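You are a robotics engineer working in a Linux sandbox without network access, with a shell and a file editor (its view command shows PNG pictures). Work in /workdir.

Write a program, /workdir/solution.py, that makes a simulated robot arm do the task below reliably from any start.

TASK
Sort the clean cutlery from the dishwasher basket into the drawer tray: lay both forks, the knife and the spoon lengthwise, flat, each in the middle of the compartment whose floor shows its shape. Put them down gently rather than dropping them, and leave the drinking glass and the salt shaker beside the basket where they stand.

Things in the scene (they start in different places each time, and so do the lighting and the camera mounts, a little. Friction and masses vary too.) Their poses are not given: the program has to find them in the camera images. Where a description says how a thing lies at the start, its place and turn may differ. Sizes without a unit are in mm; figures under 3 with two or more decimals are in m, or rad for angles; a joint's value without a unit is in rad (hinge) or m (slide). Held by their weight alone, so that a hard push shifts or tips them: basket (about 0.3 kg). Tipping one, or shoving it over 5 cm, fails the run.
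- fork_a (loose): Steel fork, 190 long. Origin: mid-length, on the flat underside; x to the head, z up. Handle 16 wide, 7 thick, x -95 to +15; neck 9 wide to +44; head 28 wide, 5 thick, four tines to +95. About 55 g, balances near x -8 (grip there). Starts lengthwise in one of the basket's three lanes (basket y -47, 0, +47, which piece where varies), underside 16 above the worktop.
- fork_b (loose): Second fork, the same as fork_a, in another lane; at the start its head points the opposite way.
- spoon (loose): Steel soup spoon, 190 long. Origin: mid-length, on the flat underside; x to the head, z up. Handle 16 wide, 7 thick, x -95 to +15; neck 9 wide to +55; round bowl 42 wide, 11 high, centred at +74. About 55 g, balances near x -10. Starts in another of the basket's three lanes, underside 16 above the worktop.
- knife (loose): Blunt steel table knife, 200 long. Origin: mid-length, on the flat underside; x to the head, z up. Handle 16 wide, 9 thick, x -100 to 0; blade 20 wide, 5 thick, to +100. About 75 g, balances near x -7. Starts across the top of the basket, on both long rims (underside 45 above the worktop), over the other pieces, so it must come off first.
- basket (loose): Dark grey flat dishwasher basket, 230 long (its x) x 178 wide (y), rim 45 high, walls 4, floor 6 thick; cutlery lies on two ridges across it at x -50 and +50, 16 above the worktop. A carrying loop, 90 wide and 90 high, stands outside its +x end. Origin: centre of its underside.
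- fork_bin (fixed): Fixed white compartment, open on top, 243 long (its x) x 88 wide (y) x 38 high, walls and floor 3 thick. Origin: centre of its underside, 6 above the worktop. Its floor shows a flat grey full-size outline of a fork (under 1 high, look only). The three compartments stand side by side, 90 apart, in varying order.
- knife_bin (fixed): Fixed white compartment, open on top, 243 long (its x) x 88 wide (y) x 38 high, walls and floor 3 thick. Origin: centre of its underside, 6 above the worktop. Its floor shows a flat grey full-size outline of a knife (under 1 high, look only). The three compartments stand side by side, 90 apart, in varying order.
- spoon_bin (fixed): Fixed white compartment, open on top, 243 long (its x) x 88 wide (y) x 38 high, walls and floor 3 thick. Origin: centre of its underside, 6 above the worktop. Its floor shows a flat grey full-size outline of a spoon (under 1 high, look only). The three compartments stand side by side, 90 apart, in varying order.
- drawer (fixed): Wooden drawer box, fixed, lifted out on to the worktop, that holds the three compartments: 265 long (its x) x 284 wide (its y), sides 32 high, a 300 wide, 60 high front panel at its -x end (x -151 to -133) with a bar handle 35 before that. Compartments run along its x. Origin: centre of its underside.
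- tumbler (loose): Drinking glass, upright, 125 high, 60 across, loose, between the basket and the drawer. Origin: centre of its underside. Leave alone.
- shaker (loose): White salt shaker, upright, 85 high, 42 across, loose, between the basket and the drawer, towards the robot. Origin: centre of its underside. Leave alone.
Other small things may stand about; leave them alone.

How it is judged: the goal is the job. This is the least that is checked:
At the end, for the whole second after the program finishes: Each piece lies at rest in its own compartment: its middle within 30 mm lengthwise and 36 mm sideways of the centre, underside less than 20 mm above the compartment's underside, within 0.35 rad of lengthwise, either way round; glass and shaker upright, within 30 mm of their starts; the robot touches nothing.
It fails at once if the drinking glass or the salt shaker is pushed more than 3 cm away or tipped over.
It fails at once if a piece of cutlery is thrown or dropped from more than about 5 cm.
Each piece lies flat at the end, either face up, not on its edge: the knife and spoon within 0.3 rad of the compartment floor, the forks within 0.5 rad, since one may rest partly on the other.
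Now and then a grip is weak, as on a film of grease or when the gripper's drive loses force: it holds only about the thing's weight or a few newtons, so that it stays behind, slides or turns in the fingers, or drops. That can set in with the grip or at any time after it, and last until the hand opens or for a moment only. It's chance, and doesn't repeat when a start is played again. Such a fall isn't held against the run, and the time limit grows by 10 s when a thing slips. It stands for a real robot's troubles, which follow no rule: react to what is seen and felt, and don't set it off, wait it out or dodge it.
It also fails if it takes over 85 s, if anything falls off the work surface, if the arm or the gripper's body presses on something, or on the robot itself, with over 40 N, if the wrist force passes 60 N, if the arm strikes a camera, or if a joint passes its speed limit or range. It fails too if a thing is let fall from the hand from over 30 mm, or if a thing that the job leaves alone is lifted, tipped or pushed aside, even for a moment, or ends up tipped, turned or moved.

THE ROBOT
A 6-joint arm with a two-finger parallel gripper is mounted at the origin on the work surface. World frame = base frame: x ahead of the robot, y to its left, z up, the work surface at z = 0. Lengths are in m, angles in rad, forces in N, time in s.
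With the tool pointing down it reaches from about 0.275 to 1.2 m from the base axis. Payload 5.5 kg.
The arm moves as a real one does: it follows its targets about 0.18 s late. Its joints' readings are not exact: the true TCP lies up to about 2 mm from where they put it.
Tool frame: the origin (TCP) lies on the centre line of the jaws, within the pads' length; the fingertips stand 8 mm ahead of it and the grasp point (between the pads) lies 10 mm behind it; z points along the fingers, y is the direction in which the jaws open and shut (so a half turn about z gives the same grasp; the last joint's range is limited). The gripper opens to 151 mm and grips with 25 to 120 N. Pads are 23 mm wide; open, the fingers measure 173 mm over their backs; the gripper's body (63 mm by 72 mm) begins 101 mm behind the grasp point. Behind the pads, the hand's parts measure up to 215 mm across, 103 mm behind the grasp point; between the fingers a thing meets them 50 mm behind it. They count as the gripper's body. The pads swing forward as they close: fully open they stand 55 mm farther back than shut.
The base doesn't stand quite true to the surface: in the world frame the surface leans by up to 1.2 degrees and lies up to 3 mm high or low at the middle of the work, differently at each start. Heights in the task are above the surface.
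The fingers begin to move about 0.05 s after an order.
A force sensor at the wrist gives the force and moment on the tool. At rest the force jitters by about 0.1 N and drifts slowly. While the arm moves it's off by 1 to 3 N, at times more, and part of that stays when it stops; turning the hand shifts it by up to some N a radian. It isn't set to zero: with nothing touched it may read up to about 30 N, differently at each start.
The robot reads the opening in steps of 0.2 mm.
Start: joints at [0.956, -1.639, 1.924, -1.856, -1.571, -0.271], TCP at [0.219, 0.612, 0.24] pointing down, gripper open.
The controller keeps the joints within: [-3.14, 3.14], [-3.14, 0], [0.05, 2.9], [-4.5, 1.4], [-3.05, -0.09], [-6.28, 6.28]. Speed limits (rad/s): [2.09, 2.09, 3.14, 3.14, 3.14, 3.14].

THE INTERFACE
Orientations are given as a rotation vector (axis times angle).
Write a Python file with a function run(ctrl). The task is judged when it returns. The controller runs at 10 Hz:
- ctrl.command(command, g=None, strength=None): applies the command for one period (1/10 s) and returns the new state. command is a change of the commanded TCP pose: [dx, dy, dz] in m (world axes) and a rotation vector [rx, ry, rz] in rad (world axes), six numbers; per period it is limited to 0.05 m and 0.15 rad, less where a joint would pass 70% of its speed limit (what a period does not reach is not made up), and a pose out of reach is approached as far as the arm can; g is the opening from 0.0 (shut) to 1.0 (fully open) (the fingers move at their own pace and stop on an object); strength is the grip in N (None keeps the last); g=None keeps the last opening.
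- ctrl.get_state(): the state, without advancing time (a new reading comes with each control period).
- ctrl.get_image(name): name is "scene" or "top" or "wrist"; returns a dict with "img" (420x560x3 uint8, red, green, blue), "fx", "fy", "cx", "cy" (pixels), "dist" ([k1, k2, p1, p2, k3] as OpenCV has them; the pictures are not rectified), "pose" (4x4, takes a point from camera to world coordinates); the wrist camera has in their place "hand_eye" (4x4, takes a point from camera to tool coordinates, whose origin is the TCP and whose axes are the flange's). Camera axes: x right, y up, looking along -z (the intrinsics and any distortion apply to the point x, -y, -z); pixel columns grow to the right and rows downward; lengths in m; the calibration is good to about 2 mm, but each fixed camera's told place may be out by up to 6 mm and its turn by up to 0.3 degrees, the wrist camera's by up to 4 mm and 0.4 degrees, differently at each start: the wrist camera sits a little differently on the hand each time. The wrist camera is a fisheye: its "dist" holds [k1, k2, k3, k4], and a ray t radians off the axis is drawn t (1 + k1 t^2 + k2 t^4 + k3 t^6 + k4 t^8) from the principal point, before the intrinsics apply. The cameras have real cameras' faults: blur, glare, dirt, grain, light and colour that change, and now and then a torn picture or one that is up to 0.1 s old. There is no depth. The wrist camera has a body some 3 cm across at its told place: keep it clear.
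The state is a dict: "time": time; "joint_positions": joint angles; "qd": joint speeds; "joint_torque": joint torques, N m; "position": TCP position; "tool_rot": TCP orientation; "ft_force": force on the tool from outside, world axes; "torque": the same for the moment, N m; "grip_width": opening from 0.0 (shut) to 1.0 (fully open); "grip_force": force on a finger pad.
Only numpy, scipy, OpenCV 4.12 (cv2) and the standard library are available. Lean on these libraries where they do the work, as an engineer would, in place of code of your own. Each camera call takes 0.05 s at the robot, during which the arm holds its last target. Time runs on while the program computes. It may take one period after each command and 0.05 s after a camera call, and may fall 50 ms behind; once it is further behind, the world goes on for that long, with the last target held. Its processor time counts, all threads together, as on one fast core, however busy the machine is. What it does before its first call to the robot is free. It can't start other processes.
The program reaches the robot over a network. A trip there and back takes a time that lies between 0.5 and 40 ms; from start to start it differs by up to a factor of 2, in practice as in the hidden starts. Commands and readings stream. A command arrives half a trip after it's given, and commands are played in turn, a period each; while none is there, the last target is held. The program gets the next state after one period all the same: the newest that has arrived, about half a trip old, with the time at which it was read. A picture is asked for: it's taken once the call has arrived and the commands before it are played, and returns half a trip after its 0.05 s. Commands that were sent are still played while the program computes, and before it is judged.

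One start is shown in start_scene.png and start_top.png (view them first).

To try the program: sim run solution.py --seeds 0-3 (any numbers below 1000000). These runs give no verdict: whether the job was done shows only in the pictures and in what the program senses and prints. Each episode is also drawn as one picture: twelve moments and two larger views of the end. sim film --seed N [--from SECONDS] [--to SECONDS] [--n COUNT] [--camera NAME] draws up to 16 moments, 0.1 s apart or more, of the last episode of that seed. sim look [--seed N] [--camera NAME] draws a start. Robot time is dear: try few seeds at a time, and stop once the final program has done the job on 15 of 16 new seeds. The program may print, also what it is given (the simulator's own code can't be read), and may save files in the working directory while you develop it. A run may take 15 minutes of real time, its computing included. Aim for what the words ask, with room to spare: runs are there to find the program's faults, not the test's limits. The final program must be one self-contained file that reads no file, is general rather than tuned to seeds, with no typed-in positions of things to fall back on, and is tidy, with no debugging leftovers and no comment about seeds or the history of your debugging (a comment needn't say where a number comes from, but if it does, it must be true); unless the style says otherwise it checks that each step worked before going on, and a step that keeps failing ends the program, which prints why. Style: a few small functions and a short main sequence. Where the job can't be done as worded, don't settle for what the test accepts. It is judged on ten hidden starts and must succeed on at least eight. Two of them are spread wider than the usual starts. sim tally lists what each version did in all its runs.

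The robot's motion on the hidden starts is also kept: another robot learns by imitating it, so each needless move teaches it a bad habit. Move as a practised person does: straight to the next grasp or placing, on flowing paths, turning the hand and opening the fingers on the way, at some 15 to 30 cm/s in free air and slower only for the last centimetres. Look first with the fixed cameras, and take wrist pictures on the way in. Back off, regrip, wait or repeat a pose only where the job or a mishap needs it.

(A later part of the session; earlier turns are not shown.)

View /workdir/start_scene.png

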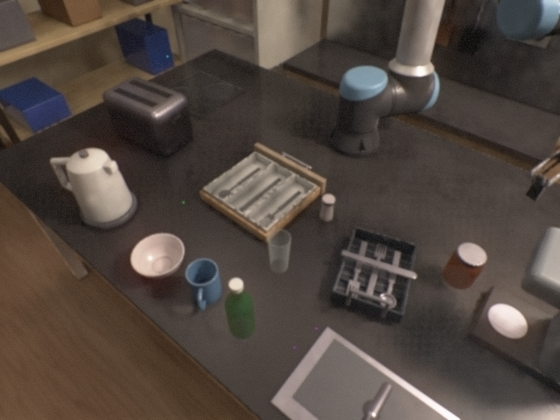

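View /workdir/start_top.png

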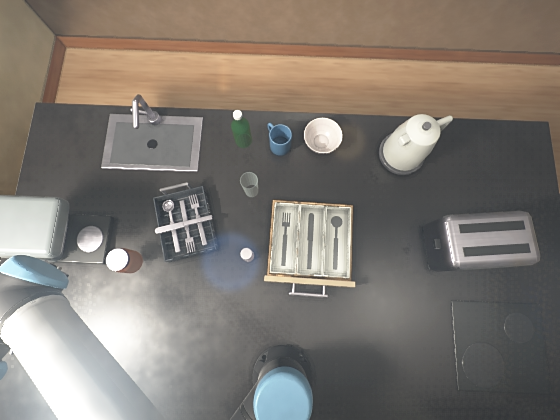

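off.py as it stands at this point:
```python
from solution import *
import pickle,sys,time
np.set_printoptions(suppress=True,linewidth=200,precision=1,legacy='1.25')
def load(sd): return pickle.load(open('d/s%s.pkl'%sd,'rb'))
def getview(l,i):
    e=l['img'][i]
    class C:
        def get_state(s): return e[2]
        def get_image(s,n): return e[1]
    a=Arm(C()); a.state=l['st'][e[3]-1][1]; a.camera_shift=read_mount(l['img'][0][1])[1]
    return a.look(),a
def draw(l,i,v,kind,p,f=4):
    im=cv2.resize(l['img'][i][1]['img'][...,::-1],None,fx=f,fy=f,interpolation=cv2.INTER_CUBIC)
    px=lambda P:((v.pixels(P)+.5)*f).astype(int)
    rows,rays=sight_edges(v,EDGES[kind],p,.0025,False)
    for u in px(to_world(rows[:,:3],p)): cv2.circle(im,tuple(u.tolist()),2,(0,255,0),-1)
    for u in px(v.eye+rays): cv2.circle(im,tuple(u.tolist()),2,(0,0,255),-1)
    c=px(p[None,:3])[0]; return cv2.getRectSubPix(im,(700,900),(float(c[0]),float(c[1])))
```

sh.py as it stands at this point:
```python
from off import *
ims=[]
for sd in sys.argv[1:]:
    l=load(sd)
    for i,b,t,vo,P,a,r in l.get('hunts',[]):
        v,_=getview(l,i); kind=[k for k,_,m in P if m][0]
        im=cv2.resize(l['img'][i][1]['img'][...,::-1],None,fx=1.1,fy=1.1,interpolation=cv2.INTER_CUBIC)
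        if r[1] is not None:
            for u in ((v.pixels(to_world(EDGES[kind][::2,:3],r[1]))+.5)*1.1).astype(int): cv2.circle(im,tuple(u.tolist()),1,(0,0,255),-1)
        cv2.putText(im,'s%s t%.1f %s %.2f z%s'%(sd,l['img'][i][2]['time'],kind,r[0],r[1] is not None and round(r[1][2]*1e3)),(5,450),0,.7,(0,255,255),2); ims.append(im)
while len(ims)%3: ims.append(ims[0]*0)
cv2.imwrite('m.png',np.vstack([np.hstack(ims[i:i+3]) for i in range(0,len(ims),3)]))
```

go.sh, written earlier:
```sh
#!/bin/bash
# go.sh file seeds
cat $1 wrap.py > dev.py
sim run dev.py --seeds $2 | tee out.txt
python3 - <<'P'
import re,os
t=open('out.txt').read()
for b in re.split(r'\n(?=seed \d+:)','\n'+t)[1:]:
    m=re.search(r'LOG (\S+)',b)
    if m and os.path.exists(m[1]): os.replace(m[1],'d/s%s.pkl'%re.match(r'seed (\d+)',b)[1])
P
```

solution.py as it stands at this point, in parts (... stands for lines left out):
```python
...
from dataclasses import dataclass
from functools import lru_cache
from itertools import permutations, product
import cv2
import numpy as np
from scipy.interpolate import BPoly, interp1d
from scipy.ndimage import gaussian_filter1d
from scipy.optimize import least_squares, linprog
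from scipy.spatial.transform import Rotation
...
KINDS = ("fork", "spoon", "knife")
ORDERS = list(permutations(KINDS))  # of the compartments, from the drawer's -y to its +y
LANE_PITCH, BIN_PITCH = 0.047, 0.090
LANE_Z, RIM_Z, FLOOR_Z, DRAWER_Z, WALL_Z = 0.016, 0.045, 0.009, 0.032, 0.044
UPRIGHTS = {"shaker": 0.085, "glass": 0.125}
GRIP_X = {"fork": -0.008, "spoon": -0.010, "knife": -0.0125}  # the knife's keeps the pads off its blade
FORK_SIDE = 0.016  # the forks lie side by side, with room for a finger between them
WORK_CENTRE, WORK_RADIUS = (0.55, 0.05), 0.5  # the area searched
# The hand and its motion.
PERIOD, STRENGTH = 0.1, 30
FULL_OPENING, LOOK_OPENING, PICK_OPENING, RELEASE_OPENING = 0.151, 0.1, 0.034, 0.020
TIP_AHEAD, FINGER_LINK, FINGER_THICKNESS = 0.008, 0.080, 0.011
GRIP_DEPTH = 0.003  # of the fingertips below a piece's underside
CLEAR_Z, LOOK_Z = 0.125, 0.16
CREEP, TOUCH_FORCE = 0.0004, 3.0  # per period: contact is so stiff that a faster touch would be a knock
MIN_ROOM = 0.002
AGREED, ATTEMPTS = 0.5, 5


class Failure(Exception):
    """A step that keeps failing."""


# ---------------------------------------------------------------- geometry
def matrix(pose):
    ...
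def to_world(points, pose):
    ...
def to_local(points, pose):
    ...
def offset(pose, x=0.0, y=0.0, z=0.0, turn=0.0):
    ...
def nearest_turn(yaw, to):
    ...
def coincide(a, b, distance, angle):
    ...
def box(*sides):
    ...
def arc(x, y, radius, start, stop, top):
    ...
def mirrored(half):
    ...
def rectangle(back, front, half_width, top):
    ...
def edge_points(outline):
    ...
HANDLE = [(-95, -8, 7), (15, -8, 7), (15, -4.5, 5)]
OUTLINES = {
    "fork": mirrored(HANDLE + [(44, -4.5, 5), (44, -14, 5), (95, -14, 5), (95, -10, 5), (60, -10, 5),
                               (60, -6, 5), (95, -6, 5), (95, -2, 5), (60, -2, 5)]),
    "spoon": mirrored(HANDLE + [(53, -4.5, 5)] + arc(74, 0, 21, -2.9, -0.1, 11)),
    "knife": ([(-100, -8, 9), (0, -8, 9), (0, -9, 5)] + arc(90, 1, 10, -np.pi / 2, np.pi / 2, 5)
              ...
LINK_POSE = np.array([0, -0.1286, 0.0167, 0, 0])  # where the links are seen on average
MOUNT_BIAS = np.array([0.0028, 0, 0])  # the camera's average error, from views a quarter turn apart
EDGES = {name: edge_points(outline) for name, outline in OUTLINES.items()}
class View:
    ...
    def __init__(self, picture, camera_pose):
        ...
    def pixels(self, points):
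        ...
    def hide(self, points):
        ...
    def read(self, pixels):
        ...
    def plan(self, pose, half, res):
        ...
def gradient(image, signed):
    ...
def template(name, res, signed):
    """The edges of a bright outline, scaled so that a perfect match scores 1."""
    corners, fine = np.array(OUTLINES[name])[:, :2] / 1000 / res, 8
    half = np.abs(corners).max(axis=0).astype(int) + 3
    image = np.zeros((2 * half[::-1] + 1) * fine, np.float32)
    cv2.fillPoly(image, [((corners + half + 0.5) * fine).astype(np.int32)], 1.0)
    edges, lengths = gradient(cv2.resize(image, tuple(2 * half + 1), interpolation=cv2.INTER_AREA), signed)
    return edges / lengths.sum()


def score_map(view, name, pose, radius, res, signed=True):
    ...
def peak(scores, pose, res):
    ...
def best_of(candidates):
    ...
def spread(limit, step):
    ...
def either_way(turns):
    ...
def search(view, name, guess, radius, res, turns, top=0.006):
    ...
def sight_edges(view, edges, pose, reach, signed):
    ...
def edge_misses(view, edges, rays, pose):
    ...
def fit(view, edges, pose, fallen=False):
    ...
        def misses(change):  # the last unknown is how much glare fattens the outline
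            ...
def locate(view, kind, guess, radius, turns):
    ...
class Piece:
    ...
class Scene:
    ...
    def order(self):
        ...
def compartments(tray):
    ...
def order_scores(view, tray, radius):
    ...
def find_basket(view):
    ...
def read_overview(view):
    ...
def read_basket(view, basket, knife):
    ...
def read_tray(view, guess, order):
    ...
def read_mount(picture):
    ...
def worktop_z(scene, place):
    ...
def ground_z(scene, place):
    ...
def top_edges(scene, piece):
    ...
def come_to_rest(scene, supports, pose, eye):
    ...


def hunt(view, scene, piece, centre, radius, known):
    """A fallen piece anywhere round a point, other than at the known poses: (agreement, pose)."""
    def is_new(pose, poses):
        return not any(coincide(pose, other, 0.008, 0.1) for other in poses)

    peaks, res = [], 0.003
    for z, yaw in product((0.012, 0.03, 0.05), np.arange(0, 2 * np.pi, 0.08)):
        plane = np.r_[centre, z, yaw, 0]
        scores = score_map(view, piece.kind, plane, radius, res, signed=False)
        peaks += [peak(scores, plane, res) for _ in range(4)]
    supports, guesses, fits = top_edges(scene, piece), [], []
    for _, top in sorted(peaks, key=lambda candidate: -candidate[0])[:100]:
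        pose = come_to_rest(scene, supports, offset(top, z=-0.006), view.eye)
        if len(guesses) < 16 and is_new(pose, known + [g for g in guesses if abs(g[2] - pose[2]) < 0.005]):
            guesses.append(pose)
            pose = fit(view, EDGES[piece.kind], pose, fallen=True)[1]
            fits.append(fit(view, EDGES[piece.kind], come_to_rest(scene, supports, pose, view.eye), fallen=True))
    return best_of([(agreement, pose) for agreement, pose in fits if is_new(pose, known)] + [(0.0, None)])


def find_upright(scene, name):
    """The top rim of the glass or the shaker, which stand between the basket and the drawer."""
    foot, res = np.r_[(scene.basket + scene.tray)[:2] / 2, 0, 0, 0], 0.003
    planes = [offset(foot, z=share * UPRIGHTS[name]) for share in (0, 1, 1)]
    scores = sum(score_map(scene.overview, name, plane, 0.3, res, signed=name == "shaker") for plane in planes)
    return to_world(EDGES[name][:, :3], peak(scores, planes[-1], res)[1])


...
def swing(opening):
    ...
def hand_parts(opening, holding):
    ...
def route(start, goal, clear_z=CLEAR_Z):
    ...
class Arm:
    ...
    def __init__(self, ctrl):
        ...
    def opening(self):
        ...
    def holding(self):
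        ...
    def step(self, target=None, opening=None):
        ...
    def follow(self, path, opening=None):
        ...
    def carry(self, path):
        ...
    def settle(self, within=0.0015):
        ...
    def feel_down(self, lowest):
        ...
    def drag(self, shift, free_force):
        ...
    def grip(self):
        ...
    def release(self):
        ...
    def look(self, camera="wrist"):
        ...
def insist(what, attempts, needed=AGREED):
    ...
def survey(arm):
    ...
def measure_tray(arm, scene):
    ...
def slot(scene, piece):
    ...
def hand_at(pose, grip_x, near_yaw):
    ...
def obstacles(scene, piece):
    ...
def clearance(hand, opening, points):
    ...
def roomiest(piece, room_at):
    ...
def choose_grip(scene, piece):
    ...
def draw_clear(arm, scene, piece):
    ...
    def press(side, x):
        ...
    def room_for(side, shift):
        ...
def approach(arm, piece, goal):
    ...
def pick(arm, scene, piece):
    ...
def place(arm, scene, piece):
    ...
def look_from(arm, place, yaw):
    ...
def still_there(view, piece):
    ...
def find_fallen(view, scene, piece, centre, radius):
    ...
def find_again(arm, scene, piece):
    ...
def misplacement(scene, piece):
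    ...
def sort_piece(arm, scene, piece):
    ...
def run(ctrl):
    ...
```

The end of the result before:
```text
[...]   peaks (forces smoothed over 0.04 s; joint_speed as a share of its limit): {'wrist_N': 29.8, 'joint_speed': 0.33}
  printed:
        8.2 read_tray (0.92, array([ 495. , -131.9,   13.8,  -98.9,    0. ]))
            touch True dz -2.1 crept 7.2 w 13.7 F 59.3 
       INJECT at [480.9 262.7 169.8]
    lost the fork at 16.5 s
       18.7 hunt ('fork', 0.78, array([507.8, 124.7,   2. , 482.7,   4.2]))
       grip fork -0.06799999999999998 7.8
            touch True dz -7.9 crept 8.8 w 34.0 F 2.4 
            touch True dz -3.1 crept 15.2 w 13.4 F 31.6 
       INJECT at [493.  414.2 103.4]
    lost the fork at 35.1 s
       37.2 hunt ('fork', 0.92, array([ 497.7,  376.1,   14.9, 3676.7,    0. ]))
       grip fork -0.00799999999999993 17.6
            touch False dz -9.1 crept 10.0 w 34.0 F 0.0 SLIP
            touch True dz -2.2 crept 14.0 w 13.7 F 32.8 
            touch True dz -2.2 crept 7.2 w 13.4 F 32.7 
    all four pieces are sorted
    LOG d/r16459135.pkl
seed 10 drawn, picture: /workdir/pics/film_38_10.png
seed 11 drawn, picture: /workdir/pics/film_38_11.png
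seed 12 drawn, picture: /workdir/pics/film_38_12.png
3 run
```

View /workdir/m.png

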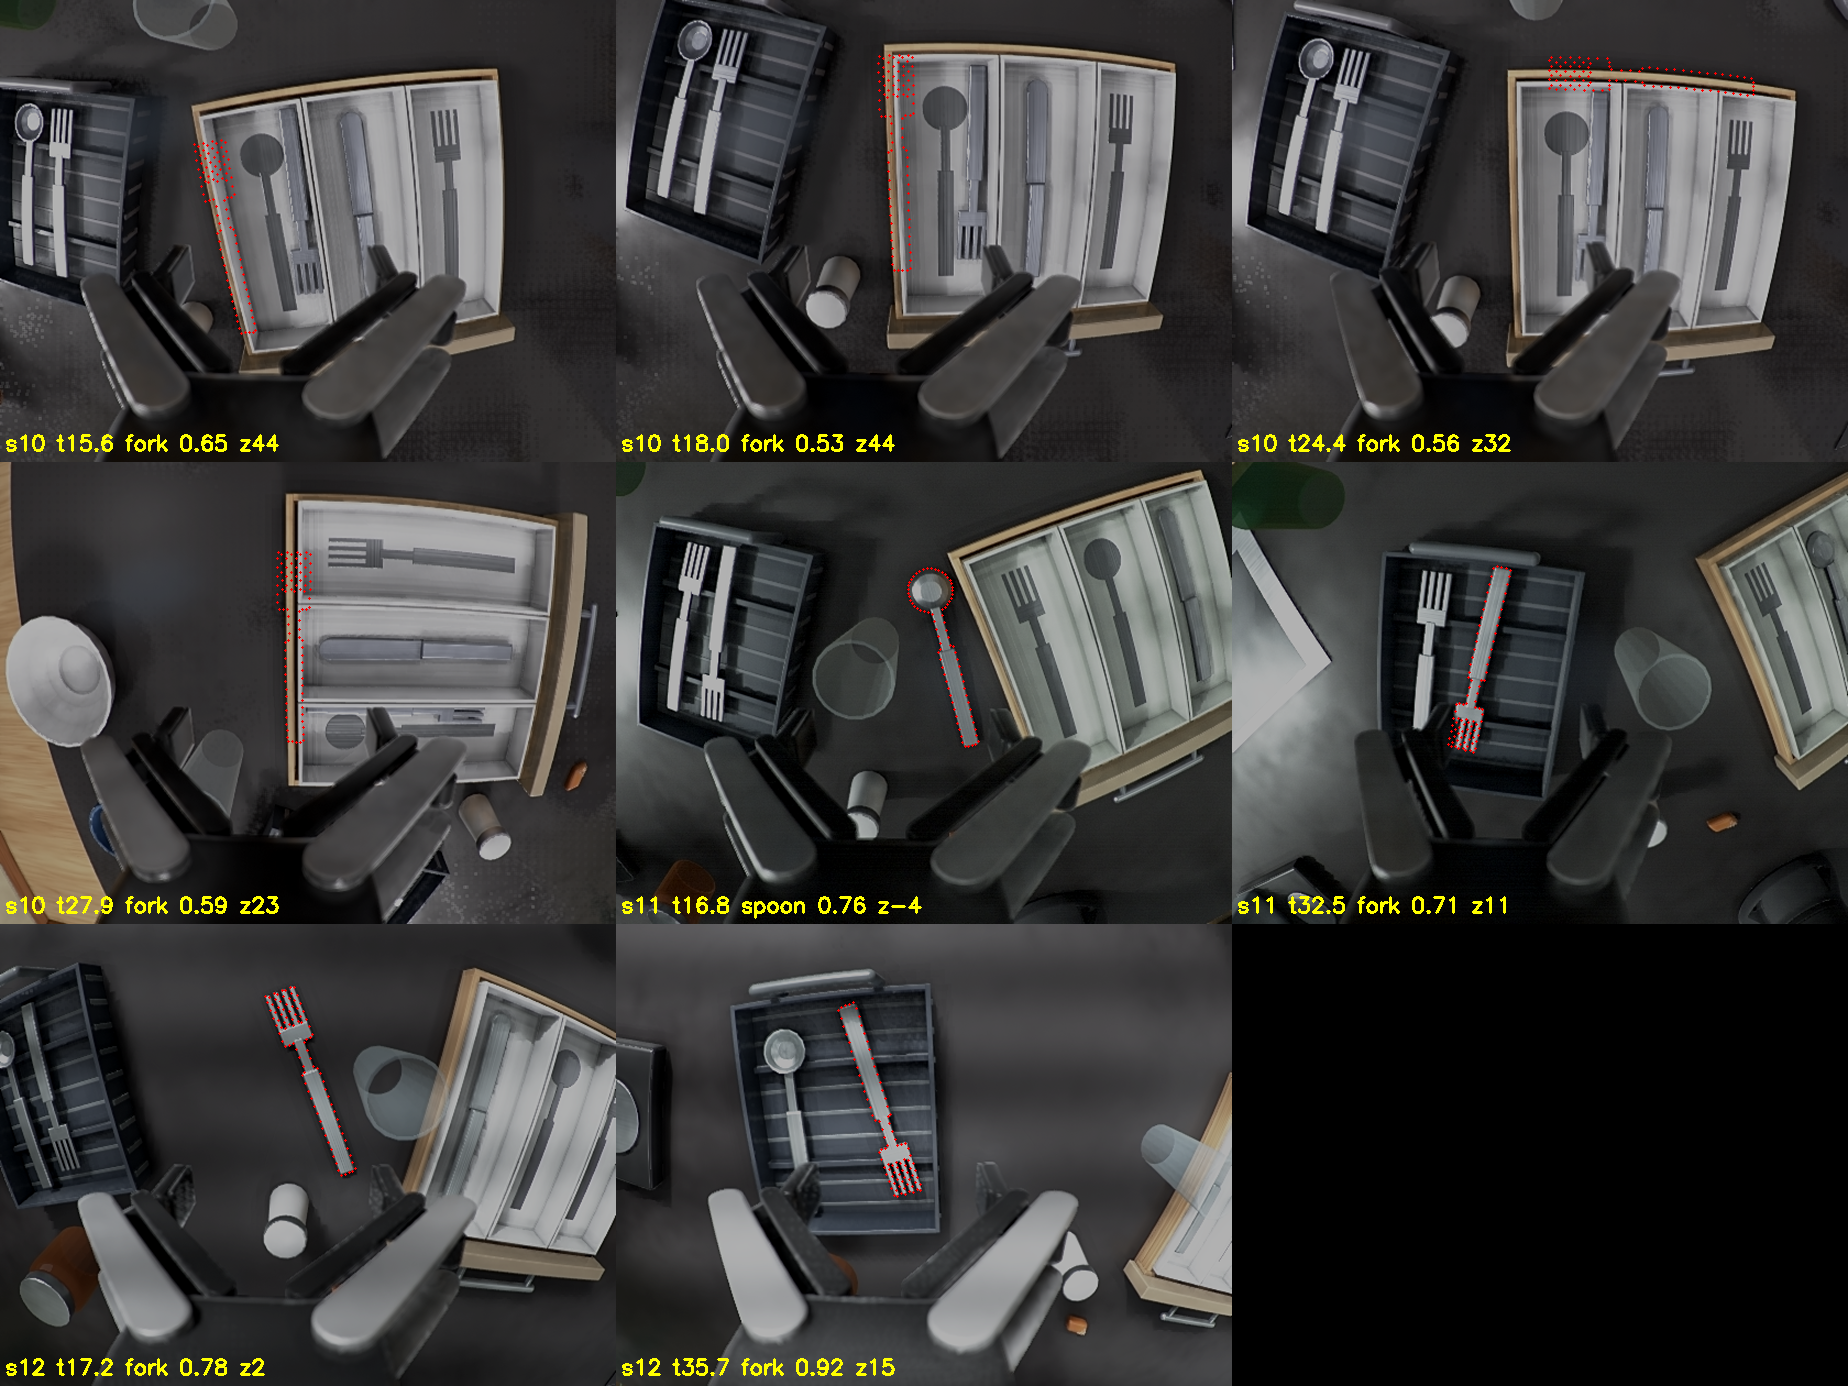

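```bash
cd /workdir; cat > t8.py <<'E'
from off import *
def likeness(view,kind,pose):
    res,half=0.001,np.array([108,28])
    img=view.plan(offset(pose,z=.005),half,res)
    edges,lengths=gradient(img,False)
    edges=edges/(lengths+0.5*lengths.mean()+1)[...,None]
    E=EDGES[kind]; a=2*np.arctan2(E[:,4],E[:,3])
    px=((E[:,None,:2]+np.array([-.001,0,.001])[:,None]*E[:,None,3:5])/res+half).astype('f')
    g=cv2.remap(edges,px,None,cv2.INTER_LINEAR); s=(g*np.c_[np.cos(a),np.sin(a)][:,None]).sum(2).max(1)
    seen=np.isfinite(cv2.remap(img,px,None,cv2.INTER_LINEAR)).all(1)
    ends=abs(E[:,3])>.7
    return np.array([s[ends&seen].mean(),s[~ends&seen].mean(),seen.mean()])
import solution
for sd in sys.argv[1:]:
    l=load(sd)
    for i,b,t,vo,P,a,r in l.get('hunts',[]):
        v,_=getview(l,i); ps=[Piece(k,p) for k,p,m in P]; pc=ps[[m for _,_,m in P].index(True)]
        sc=Scene(None,b,t,vo,ps); out=[]
        bo=solution.best_of; solution.best_of=lambda c:c
        t0=time.time();c=hunt(v,sc,pc,*a); solution.best_of=bo
        print(sd,i,pc.kind,round(time.time()-t0,2))
        c=[(likeness(v,pc.kind,p),q,p) for q,p in c if p is not None and q>0]
        for L,q,p in sorted(c,key=lambda c:-c[0][0]-c[0][1])[:5]: print('   ',(L*100).round(),round(q,2),p*1e3)
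E
python3 t8.py 10 11 12 2>/dev/null
```

```text
10 5 fork 1.83
    [-11.  64. 100.] 0.47 [ 626.2  -76.4   32.5 4704.6    0. ]
    [-26.  71. 100.] 0.47 [ 533.8   11.6   44.5 3090.1    0. ]
    [-34.  75. 100.] 0.56 [ 477.9   12.1   44.5 6232.     0. ]
    [-34.  72. 100.] 0.48 [ 524.5    8.    44.5 6262.8    0. ]
    [-39.  75. 100.] 0.34 [ 529.8   13.2   29.  3095.8  202.2]
10 6 fork 1.12
    [-17.  65. 100.] 0.46 [ 528.9   14.    44.5 3119.3    0. ]
    [-21.  61. 100.] 0.52 [ 535.4   14.8   44.1 3126.3 -349.1]
    [-27.  59. 100.] 0.53 [ 529.2   14.1   44.5 6247.     0. ]
    [-32.  64. 100.] 0.47 [487.7  10.4   9.5 -17.3  -0.2]
    [-29.  60. 100.] 0.5 [ 532.2   14.3   42.9 6224.1 -337.7]
10 7 fork 2.03
    [-11.  61. 100.] 0.46 [ 626.9  -71.3   33.5 4693.8 -246.4]
    [ -8.  57. 100.] 0.35 [ 539.7   19.4   40.5 3036.7   91.1]
    [-18.  61. 100.] 0.47 [ 540.3   15.6   44.5 3093.9    0. ]
    [-32.  69. 100.] 0.49 [ 456.7   21.8   21.5  -24.4 -125. ]
    [-20.  54. 100.] 0.54 [ 629.5  -73.5   32.5 1538.2    0. ]
10 8 fork 1.2
    [ -8.  52. 100.] 0.45 [ 622.   -90.1   41.5 1602.5 -103.2]
    [-30.  65. 100.] 0.53 [ 621.1 -125.7   41.7 1603.4 -103.8]
    [-31.  63. 100.] 0.46 [ 621.4 -112.5   41.5 1603.1 -103.4]
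    [-36.  68. 100.] 0.44 [ 623.4 -115.5    9.5 1544.1   -0.6]
    [-37.  64. 100.] 0.48 [ 625.5 -125.8   33.3 1503.2 -246.3]
11 5 spoon 2.31
    [ 59.  88. 100.] 0.76 [ 478.5   -5.8   -3.6 6169.9    1.2]
    [ 32.  43. 100.] 0.29 [ 603.   206.2   17.6 2393.3    5.1]
    [ -1.  62. 100.] 0.51 [ 463.2 -188.     6.3   27.2    1.8]
    [ 6. 54. 90.] 0.51 [ 489.7  -50.7   38.2    5.7 -100.4]
    [ -1.  61. 100.] 0.36 [ 576.9 -134.    29.4 1567.8    0. ]
11 7 fork 2.27
    [72. 87. 94.] 0.71 [ 598.8  193.9   11.  2333.2    0. ]
    [-6. 79. 95.] 0.49 [ 602.   190.5   11.  2332.     0. ]
    [-28.  75. 100.] 0.44 [ 489.6  -44.3   29.4 3183.9    0. ]
    [-29.  71. 100.] 0.42 [ 415.2  -46.4   29.4 3178.7    0. ]
    [-36.  72. 100.] 0.5 [475.9 -44.5  29.4  23.5   0. ]
12 5 fork 2.38
    [ 80.  92. 100.] 0.78 [507.8 124.7   2.  482.7   4.2]
    [-21.  65. 100.] 0.42 [ 529.8  -24.1   12.6 3028.3    1.5]
    [-19.  58. 100.] 0.31 [533.5  -1.8  48.8  14.3   0. ]
    [-25.  60. 100.] 0.34 [529.4  -1.8  48.8  15.7   0. ]
    [-24.  58.  91.] 0.38 [ 509.5  -23.4   12.6 3160.8    0.5]
12 7 fork 2.23
    [ 70.  89. 100.] 0.92 [ 497.7  376.1   14.9 3676.7    0. ]
    [-10.  57. 100.] 0.51 [ 482.7  367.3   14.9 3676.5    0. ]
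    [ -6.  41. 100.] 0.39 [ 600.5  414.8   88.9 5074.3    0. ]
    [-19.  54. 100.] 0.4 [ 598.   413.7   88.9 1915.7    0. ]
    [-30.  59. 100.] 0.51 [ 474.5  307.9   27.2  320.5 -276.3]
```

```bash
cd /workdir; python3 - <<'E'
s=open('solution.py').read()
def rep(a,b):
    global s
    assert s.count(a)==1,a
    s=s.replace(a,b)
def between(a,b,new):
    global s
    i=s.index(a);j=s.index(b,i); s=s[:i]+new+s[j:]
rep('''    return edges / lengths.sum()
''','''    weights = np.ones_like(lengths)
    if name in KINDS and not signed:  # ends and shoulders tell a piece from a wall's parallel lines
        weights[edges[..., 0] > 0] = ENDS_WEIGHT
    return edges * weights[..., None] / (lengths * weights).sum()
''')
rep("MIN_ROOM = 0.002\n","MIN_ROOM = 0.002\nENDS_WEIGHT = 4\n")
between("    peaks, res = [], 0.003","def find_upright",'''    def likeness(pose):
        return score_map(view, piece.kind, offset(pose, z=0.005), 0.001, 0.0015, signed=False).max()

    peaks, res = [], 0.0025
    for z, yaw in product((0.015, 0.042), np.arange(0, 2 * np.pi, 0.07)):
        plane = np.r_[centre, z, yaw, 0]
        scores = score_map(view, piece.kind, plane, radius, res, signed=False)
        peaks += [peak(scores, plane, res) for _ in range(3)]
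    supports, guesses, fits = top_edges(scene, piece), [], []
    for _, top in sorted(peaks, key=lambda candidate: -candidate[0])[:60]:
        pose = come_to_rest(scene, supports, offset(top, z=-0.006), view.eye)
        if len(guesses) < 12 and is_new(pose, known + [g for g in guesses if abs(g[2] - pose[2]) < 0.005]):
            guesses.append(pose)
            pose = fit(view, EDGES[piece.kind], pose, fallen=True)[1]
            fits.append(fit(view, EDGES[piece.kind], come_to_rest(scene, supports, pose, view.eye), fallen=True)[1])
    return best_of([(likeness(pose), pose) for pose in fits if is_new(pose, known)] + [(0.0, None)])


''')
open('solution.py','w').write(s)
E
cat > t8.py <<'E'
from off import *
import solution
for sd in sys.argv[1:]:
    l=load(sd)
    for i,b,t,vo,P,a,r in l.get('hunts',[]):
        v,_=getview(l,i); ps=[Piece(k,p) for k,p,m in P]; pc=ps[[m for _,_,m in P].index(True)]
        sc=Scene(None,b,t,vo,ps); out=[]
        bo=solution.best_of; solution.best_of=lambda c:c
        t0=time.time();c=hunt(v,sc,pc,*a); solution.best_of=bo
        print(sd,i,pc.kind,round(time.time()-t0,2))
        for q,p in sorted(c,key=lambda c:-c[0])[:3]: print('   ',round(float(q),2),p is not None and p*1e3)
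E
python3 t8.py 10 11 12
```

```text
10 5 fork 1.8
    0.37 [ 519.   -56.8    9.5 3061.3    0.1]
    0.37 [ 519.   -56.8    9.5 3061.4    0.1]
    0.31 [ 477.9   12.1   44.5 6232.1    0. ]
10 6 fork 0.72
    0.24 [ 530.7    7.7   28.  3103.1  191.5]
    0.23 [ 484.5    8.8   29.4   -9.6 -206.2]
    0.23 [ 492.2    8.6   35.7  -19.5 -269.1]
10 7 fork 1.75
    0.33 [ 520.5  -56.5    9.5 3071.     0.1]
    0.29 [ 580.6  188.2   23.7 6068.3    0. ]
    0.29 [ 497.1 -195.1    9.4 6135.9   -0.1]
10 8 fork 0.99
    0.23 [ 627.3  -81.5   32.5 4726.2    0. ]
    0.22 [ 623.9 -123.     9.5 4696.5    0.6]
    0.21 [ 623.5 -115.6    9.5 1544.4   -0.6]
11 5 spoon 2.25
    0.58 [ 478.5   -5.7   -3.6 6169.9    1.2]
    0.39 [ 453.4 -196.1    6.4  181.     2.6]
    0.31 [ 466.3   -4.4   -3.6 6170.1    1.2]
11 7 fork 1.77
    0.6 [ 598.8  193.8   11.  2333.1    0. ]
    0.46 [ 602.   190.5   11.  2331.9    0. ]
    0.41 [ 598.   193.2   11.  2367.     0. ]
12 5 fork 1.97
    0.66 [507.5 125.2   2.  474.    4.1]
    0.4 [507.7 125.5   1.9 424.7   3.3]
    0.31 [509.  121.7   2.  575.7   5.3]
12 7 fork 1.9
    0.62 [ 497.6  376.1   14.9 3676.7    0. ]
    0.31 [ 511.1  381.2   28.9 3646.2  173.9]
    0.27 [ 500.3  372.2   14.9 3540.9    0. ]
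```

```bash
cd /workdir; cat > lk.py <<'E'
from off import *
def likeness(view,kind,pose):
    res,half=0.001,np.array([108,28])
    img=view.plan(offset(pose,z=.005),half,res)
    edges,lengths=gradient(img,False)
    edges=edges/(lengths+0.5*lengths.mean()+1)[...,None]
    E=EDGES[kind]; a=2*np.arctan2(E[:,4],E[:,3])
    px=((E[:,None,:2]+np.array([-.001,0,.001])[:,None]*E[:,None,3:5])/res+half).astype('f')
    g=cv2.remap(edges,px,None,cv2.INTER_LINEAR); s=(g*np.c_[np.cos(a),np.sin(a)][:,None]).sum(2).max(1)
    seen=np.isfinite(cv2.remap(img,px,None,cv2.INTER_LINEAR)).all(1)
    ends=abs(E[:,3])>.7
    return (np.array([s[ends&seen].mean(),s[~ends&seen].mean(),seen.mean()])*100).round()
E
sed -i "s/^import solution/import solution\nfrom lk import likeness/; s/print('   ',round(float(q),2),/print('   ',round(float(q),2),p is not None and likeness(v,pc.kind,p),/; s/\[:3\]: print/[:4]: print/" t8.py; python3 t8.py 10 11 2>/dev/null;  ./go.sh solution.py 13-16 "{0:21, 2:20, 4:23}; AGREED_FALLEN=1" >/dev/null; grep -v "locate\|read_[mob]" out.txt; python3 sh.py 13 14 15 16
```

View /workdir/m.png

```text
10 5 fork 1.85
    0.37 [ 44.  73. 100.] [ 519.   -56.8    9.5 3061.3    0.1]
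    0.37 [ 44.  73. 100.] [ 519.   -56.8    9.5 3061.4    0.1]
    0.31 [-34.  75. 100.] [ 477.9   12.1   44.5 6232.1    0. ]
    0.29 [34. 63. 89.] [ 496.5 -198.9    9.4 6091.9   -0.1]
10 6 fork 0.78
    0.24 [-12.  60. 100.] [ 530.7    7.7   28.  3103.1  191.5]
    0.23 [-29.  66. 100.] [ 484.5    8.8   29.4   -9.6 -206.2]
    0.23 [-37.  68. 100.] [ 492.2    8.6   35.7  -19.5 -269.1]
    0.23 [-10.  56. 100.] [ 530.1   14.5   44.5 3011.     0. ]
10 7 fork 1.92
    0.33 [52. 74. 70.] [ 520.5  -56.5    9.5 3071.     0.1]
    0.29 [ 52.  51. 100.] [ 580.6  188.2   23.7 6068.3    0. ]
    0.29 [ 12.  64. 100.] [ 497.1 -195.1    9.4 6135.9   -0.1]
    0.26 [-23.  67. 100.] [ 526.1    8.    30.3 3109.2 -214.6]
10 8 fork 0.98
    0.23 [-16.  64. 100.] [ 627.3  -81.5   32.5 4726.2    0. ]
    0.22 [-41.  70. 100.] [ 623.9 -123.     9.5 4696.5    0.6]
    0.21 [-36.  68. 100.] [ 623.5 -115.6    9.5 1544.4   -0.6]
    0.19 [-38.  64. 100.] [ 626.2  -87.7   32.5 1555.2    0. ]
11 5 spoon 2.22
    0.58 [ 59.  88. 100.] [ 478.5   -5.7   -3.6 6169.9    1.2]
    0.39 [ 53.  49. 100.] [ 453.4 -196.1    6.4  181.     2.6]
    0.31 [  9.  66. 100.] [ 466.3   -4.4   -3.6 6170.1    1.2]
    0.29 [ 28.  52. 100.] [ 457.  -156.    35.2 5945.9  297.1]
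11 7 fork 2.2
    0.6 [73. 87. 94.] [ 598.8  193.8   11.  2333.1    0. ]
    0.46 [-6. 79. 95.] [ 602.   190.5   11.  2331.9    0. ]
    0.41 [31. 81. 98.] [ 598.   193.2   11.  2367.     0. ]
    0.3 [ 2. 64. 98.] [ 609.5  180.5   24.9 2314.1  176.3]
seed 13: ran (61.65 s, 9.47 s of it while the program computed)
  peaks (forces smoothed over 0.04 s; joint_speed as a share of its limit): {'wrist_N': 17.33, 'joint_speed': 0.29}
  printed:
       INJECT at [580.1 -37.2 164.1]
        7.6 read_tray (1.0, array([ 605.5, -169.1,    7.6,  127.6,    0. ]))
            touch True dz -0.9 crept 10.8 w 15.9 F 34.4 SLIP
    lost the fork at 15.6 s
       INJECT at [540.7 -19.9 183.5]
    lost the fork at 20.4 s
       22.4 hunt ('fork', 0.51, array([ 571.8,  -70.5,    8.3, 6220.5,    1.6]))
       grip fork None None
            touch True dz -5.6 crept 11.6 w 0.0 F 4.3 SLIP
       27.8 draw_clear True
       30.4 hunt ('fork', 0.51, array([ 572. ,  -84.3,    8.2, 6209.2,    1.7]))
       grip fork -0.00799999999999993 9.8
            touch True dz -6.3 crept 7.2 w 34.0 F 4.2 SLIP
            touch True dz -0.9 crept 12.8 w 13.9 F 25.5 
       INJECT at [577.1 -45.7 163.6]
    lost the spoon at 45.7 s
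       48.0 hunt ('spoon', 0.46, array([589.3, -80.6,   8.2, -38. ,   1.5]))
       48.5 hunt ('spoon', 0.46, array([ 589.3,  -80.6,    8.2, 6245.2,    1.5]))
       51.1 hunt ('spoon', 0.41, array([ 589.3,  -79.7,    8.2, 6243.2,    1.5]))
       53.8 hunt ('spoon', 0.43, array([ 590.9,  -81.6,    8.2, 6244.3,    1.5]))
       56.9 hunt ('spoon', 0.23, array([ 479.8,  201.1,   32.2, 1105.8,  174.4]))
       60.2 hunt ('spoon', 0.38, array([588.8, -83.6,   8.2,  -9. ,   1.3]))
    stopped: cannot find the spoon again
    LOG d/r16671530.pkl
seed 14: ran (32.49 s, 0.42 s of it while the program computed)
  peaks (forces smoothed over 0.04 s; joint_speed as a share of its limit): {'wrist_N': 23.86, 'joint_speed': 0.27}
  printed:
       INJECT at [541.1  71.1 167.6]
        7.9 read_tray (0.88, array([ 544.1,  -51.1,   10.8, -102.7,    0. ]))
            touch True dz -1.4 crept 11.2 w 15.1 F 32.7 SLIP
            touch True dz -1.1 crept 6.0 w 13.7 F 39.1 
            touch True dz -0.8 crept 5.6 w 13.4 F 34.4 
    all four pieces are sorted
    LOG d/r16614773.pkl
seed 15: ran (47.56 s, 9.56 s of it while the program computed)
  peaks (forces smoothed over 0.04 s; joint_speed as a share of its limit): {'wrist_N': 25.33, 'joint_speed': 0.37}
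  printed:
       INJECT at [540.6  67.2 164.8]
    lost the knife at 6.7 s
        7.5 read_tray (0.9, array([ 582.6, -123.5,    4.4,   76.3,    0. ]))
        8.7 hunt ('knife', 0.65, array([ 566.3,   67.2,   -2.2, 5927.1,    6.3]))
       10.1 read_tray (0.85, array([ 583.8, -123.3,    3.5,   77.3,    0. ]))
       10.7 hunt ('knife', 0.69, array([ 567.4,   67.6,   -2.6, 5927.5,    7.6]))
       grip knife None None
            touch True dz -2.5 crept 8.4 w -0.0 F 2.7 SLIP
       15.6 draw_clear True
       17.2 read_tray (0.9, array([ 583.5, -123.3,    3.2,   76.3,    0. ]))
       18.5 hunt ('knife', 0.65, array([ 561.8,   52.6,   -2.9, 6076.3,    6. ]))
       grip knife -0.016499999999999935 8.5
            touch True dz -5.0 crept 6.0 w 34.0 F 7.0 SLIP
       23.6 read_tray (0.97, array([ 582.6, -123.5,    3.9,   76.3,    0. ]))
            touch True dz 0.4 crept 11.6 w 13.4 F 31.3 
       INJECT at [535.1  -9.8 184.1]
    lost the spoon at 32.7 s
       34.6 hunt ('spoon', 0.4, array([ 587.9, -203.4,    2.8, 6247.5,    3.1]))
       37.0 hunt ('spoon', 0.32, array([ 558.9, -128.7,    3.9,  123.4,    1.5]))
       39.6 hunt ('spoon', 0.37, array([ 562.4, -131.9,    3.9,  133.8,    1. ]))
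       42.8 hunt ('spoon', 0.25, array([ 512.8,  213.1,   21.9, 2912.9,  -12.5]))
       46.1 hunt ('spoon', 0.4, array([ 564.2, -128.9,    3.9,  127.7,    1. ]))
    stopped: cannot find the spoon again
    LOG d/r16637872.pkl
seed 16: ran (38.93 s, 11.2 s of it while the program computed)
  peaks (forces smoothed over 0.04 s; joint_speed as a share of its limit): {'wrist_N': 7.21, 'joint_speed': 0.31}
  printed:
       INJECT at [454.3  51.4 167.2]
    lost the knife at 6.6 s
        7.3 read_tray (0.91, array([515.7, -94.3,  15.5, -77.6,   0. ]))
        8.5 hunt ('knife', 0.43, array([ 482. ,   38.6,   49.1,  545.7, -351.6]))
    lost the knife at 12.8 s
       14.2 read_tray (0.0, array([516.2, -88.3,  15.5, -77.6,   0. ]))
       15.3 hunt ('knife', 0.34, array([467., 156.,  26., 147.,   0.]))
       16.7 read_tray (0.65, array([514.7, -88.2,  19. , -69.4,   0. ]))
       18.0 hunt ('knife', 0.3, array([ 329.1,  181.6,   39.3, 1662. , -347.8]))
    lost the knife at 21.6 s
       23.1 read_tray (0.0, array([514.7, -88.2,  19. , -99.4,   0. ]))
       24.4 hunt ('knife', 0.34, array([ 428.4,  196.8,   22.7, 3283.6,  -56.6]))
       25.7 read_tray (0.6, array([516.1, -89.6,  17.3, -68.1,   0. ]))
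       26.8 hunt ('knife', 0.36, array([439.4, 196.6,  23.5, 124.8,  79.3]))
       28.5 read_tray (0.0, array([501.2, -88.5,  17.3, -68.1,   0. ]))
       29.7 hunt ('knife', 0.31, array([ 428.9,  197.5,   24.4, 3257.7,  -79.1]))
       30.9 read_tray (0.0, array([516.1, -89.6,  17.3, -68.1,   0. ]))
       32.1 hunt ('knife', 0.35, array([463.1, 155.5,  26. , 154.3,   0. ]))
       34.1 read_tray (0.94, array([514.1, -94.1,  14.7, -77.8,   0. ]))
       35.2 hunt ('knife', 0.51, array([ 361.5,  -26.2,   22.3, 4541. ,  174.3]))
       36.8 read_tray (0.56, array([514.2, -92.3,  16.3, -77.5,   0. ]))
       37.4 hunt ('knife', 0.49, array([ 375.6,  -32.5,    6.1, 4635.6,  -12.3]))
       grip knife None None
       37.5 draw_clear False
    stopped: cannot get hold of the knife
    LOG d/r16628979.pkl
seed 13 drawn, picture: /workdir/pics/film_42_13.png
seed 14 drawn, picture: /workdir/pics/film_42_14.png
seed 15 drawn, picture: /workdir/pics/film_42_15.png
seed 16 drawn, picture: /workdir/pics/film_42_16.png
4 run
```

```text
read_image /workdir/m.png failed: ret.returncode=1, ret.stderr=b'convert: the picture is 1848x4158 pixels; each side may be at most 4096\n'
```

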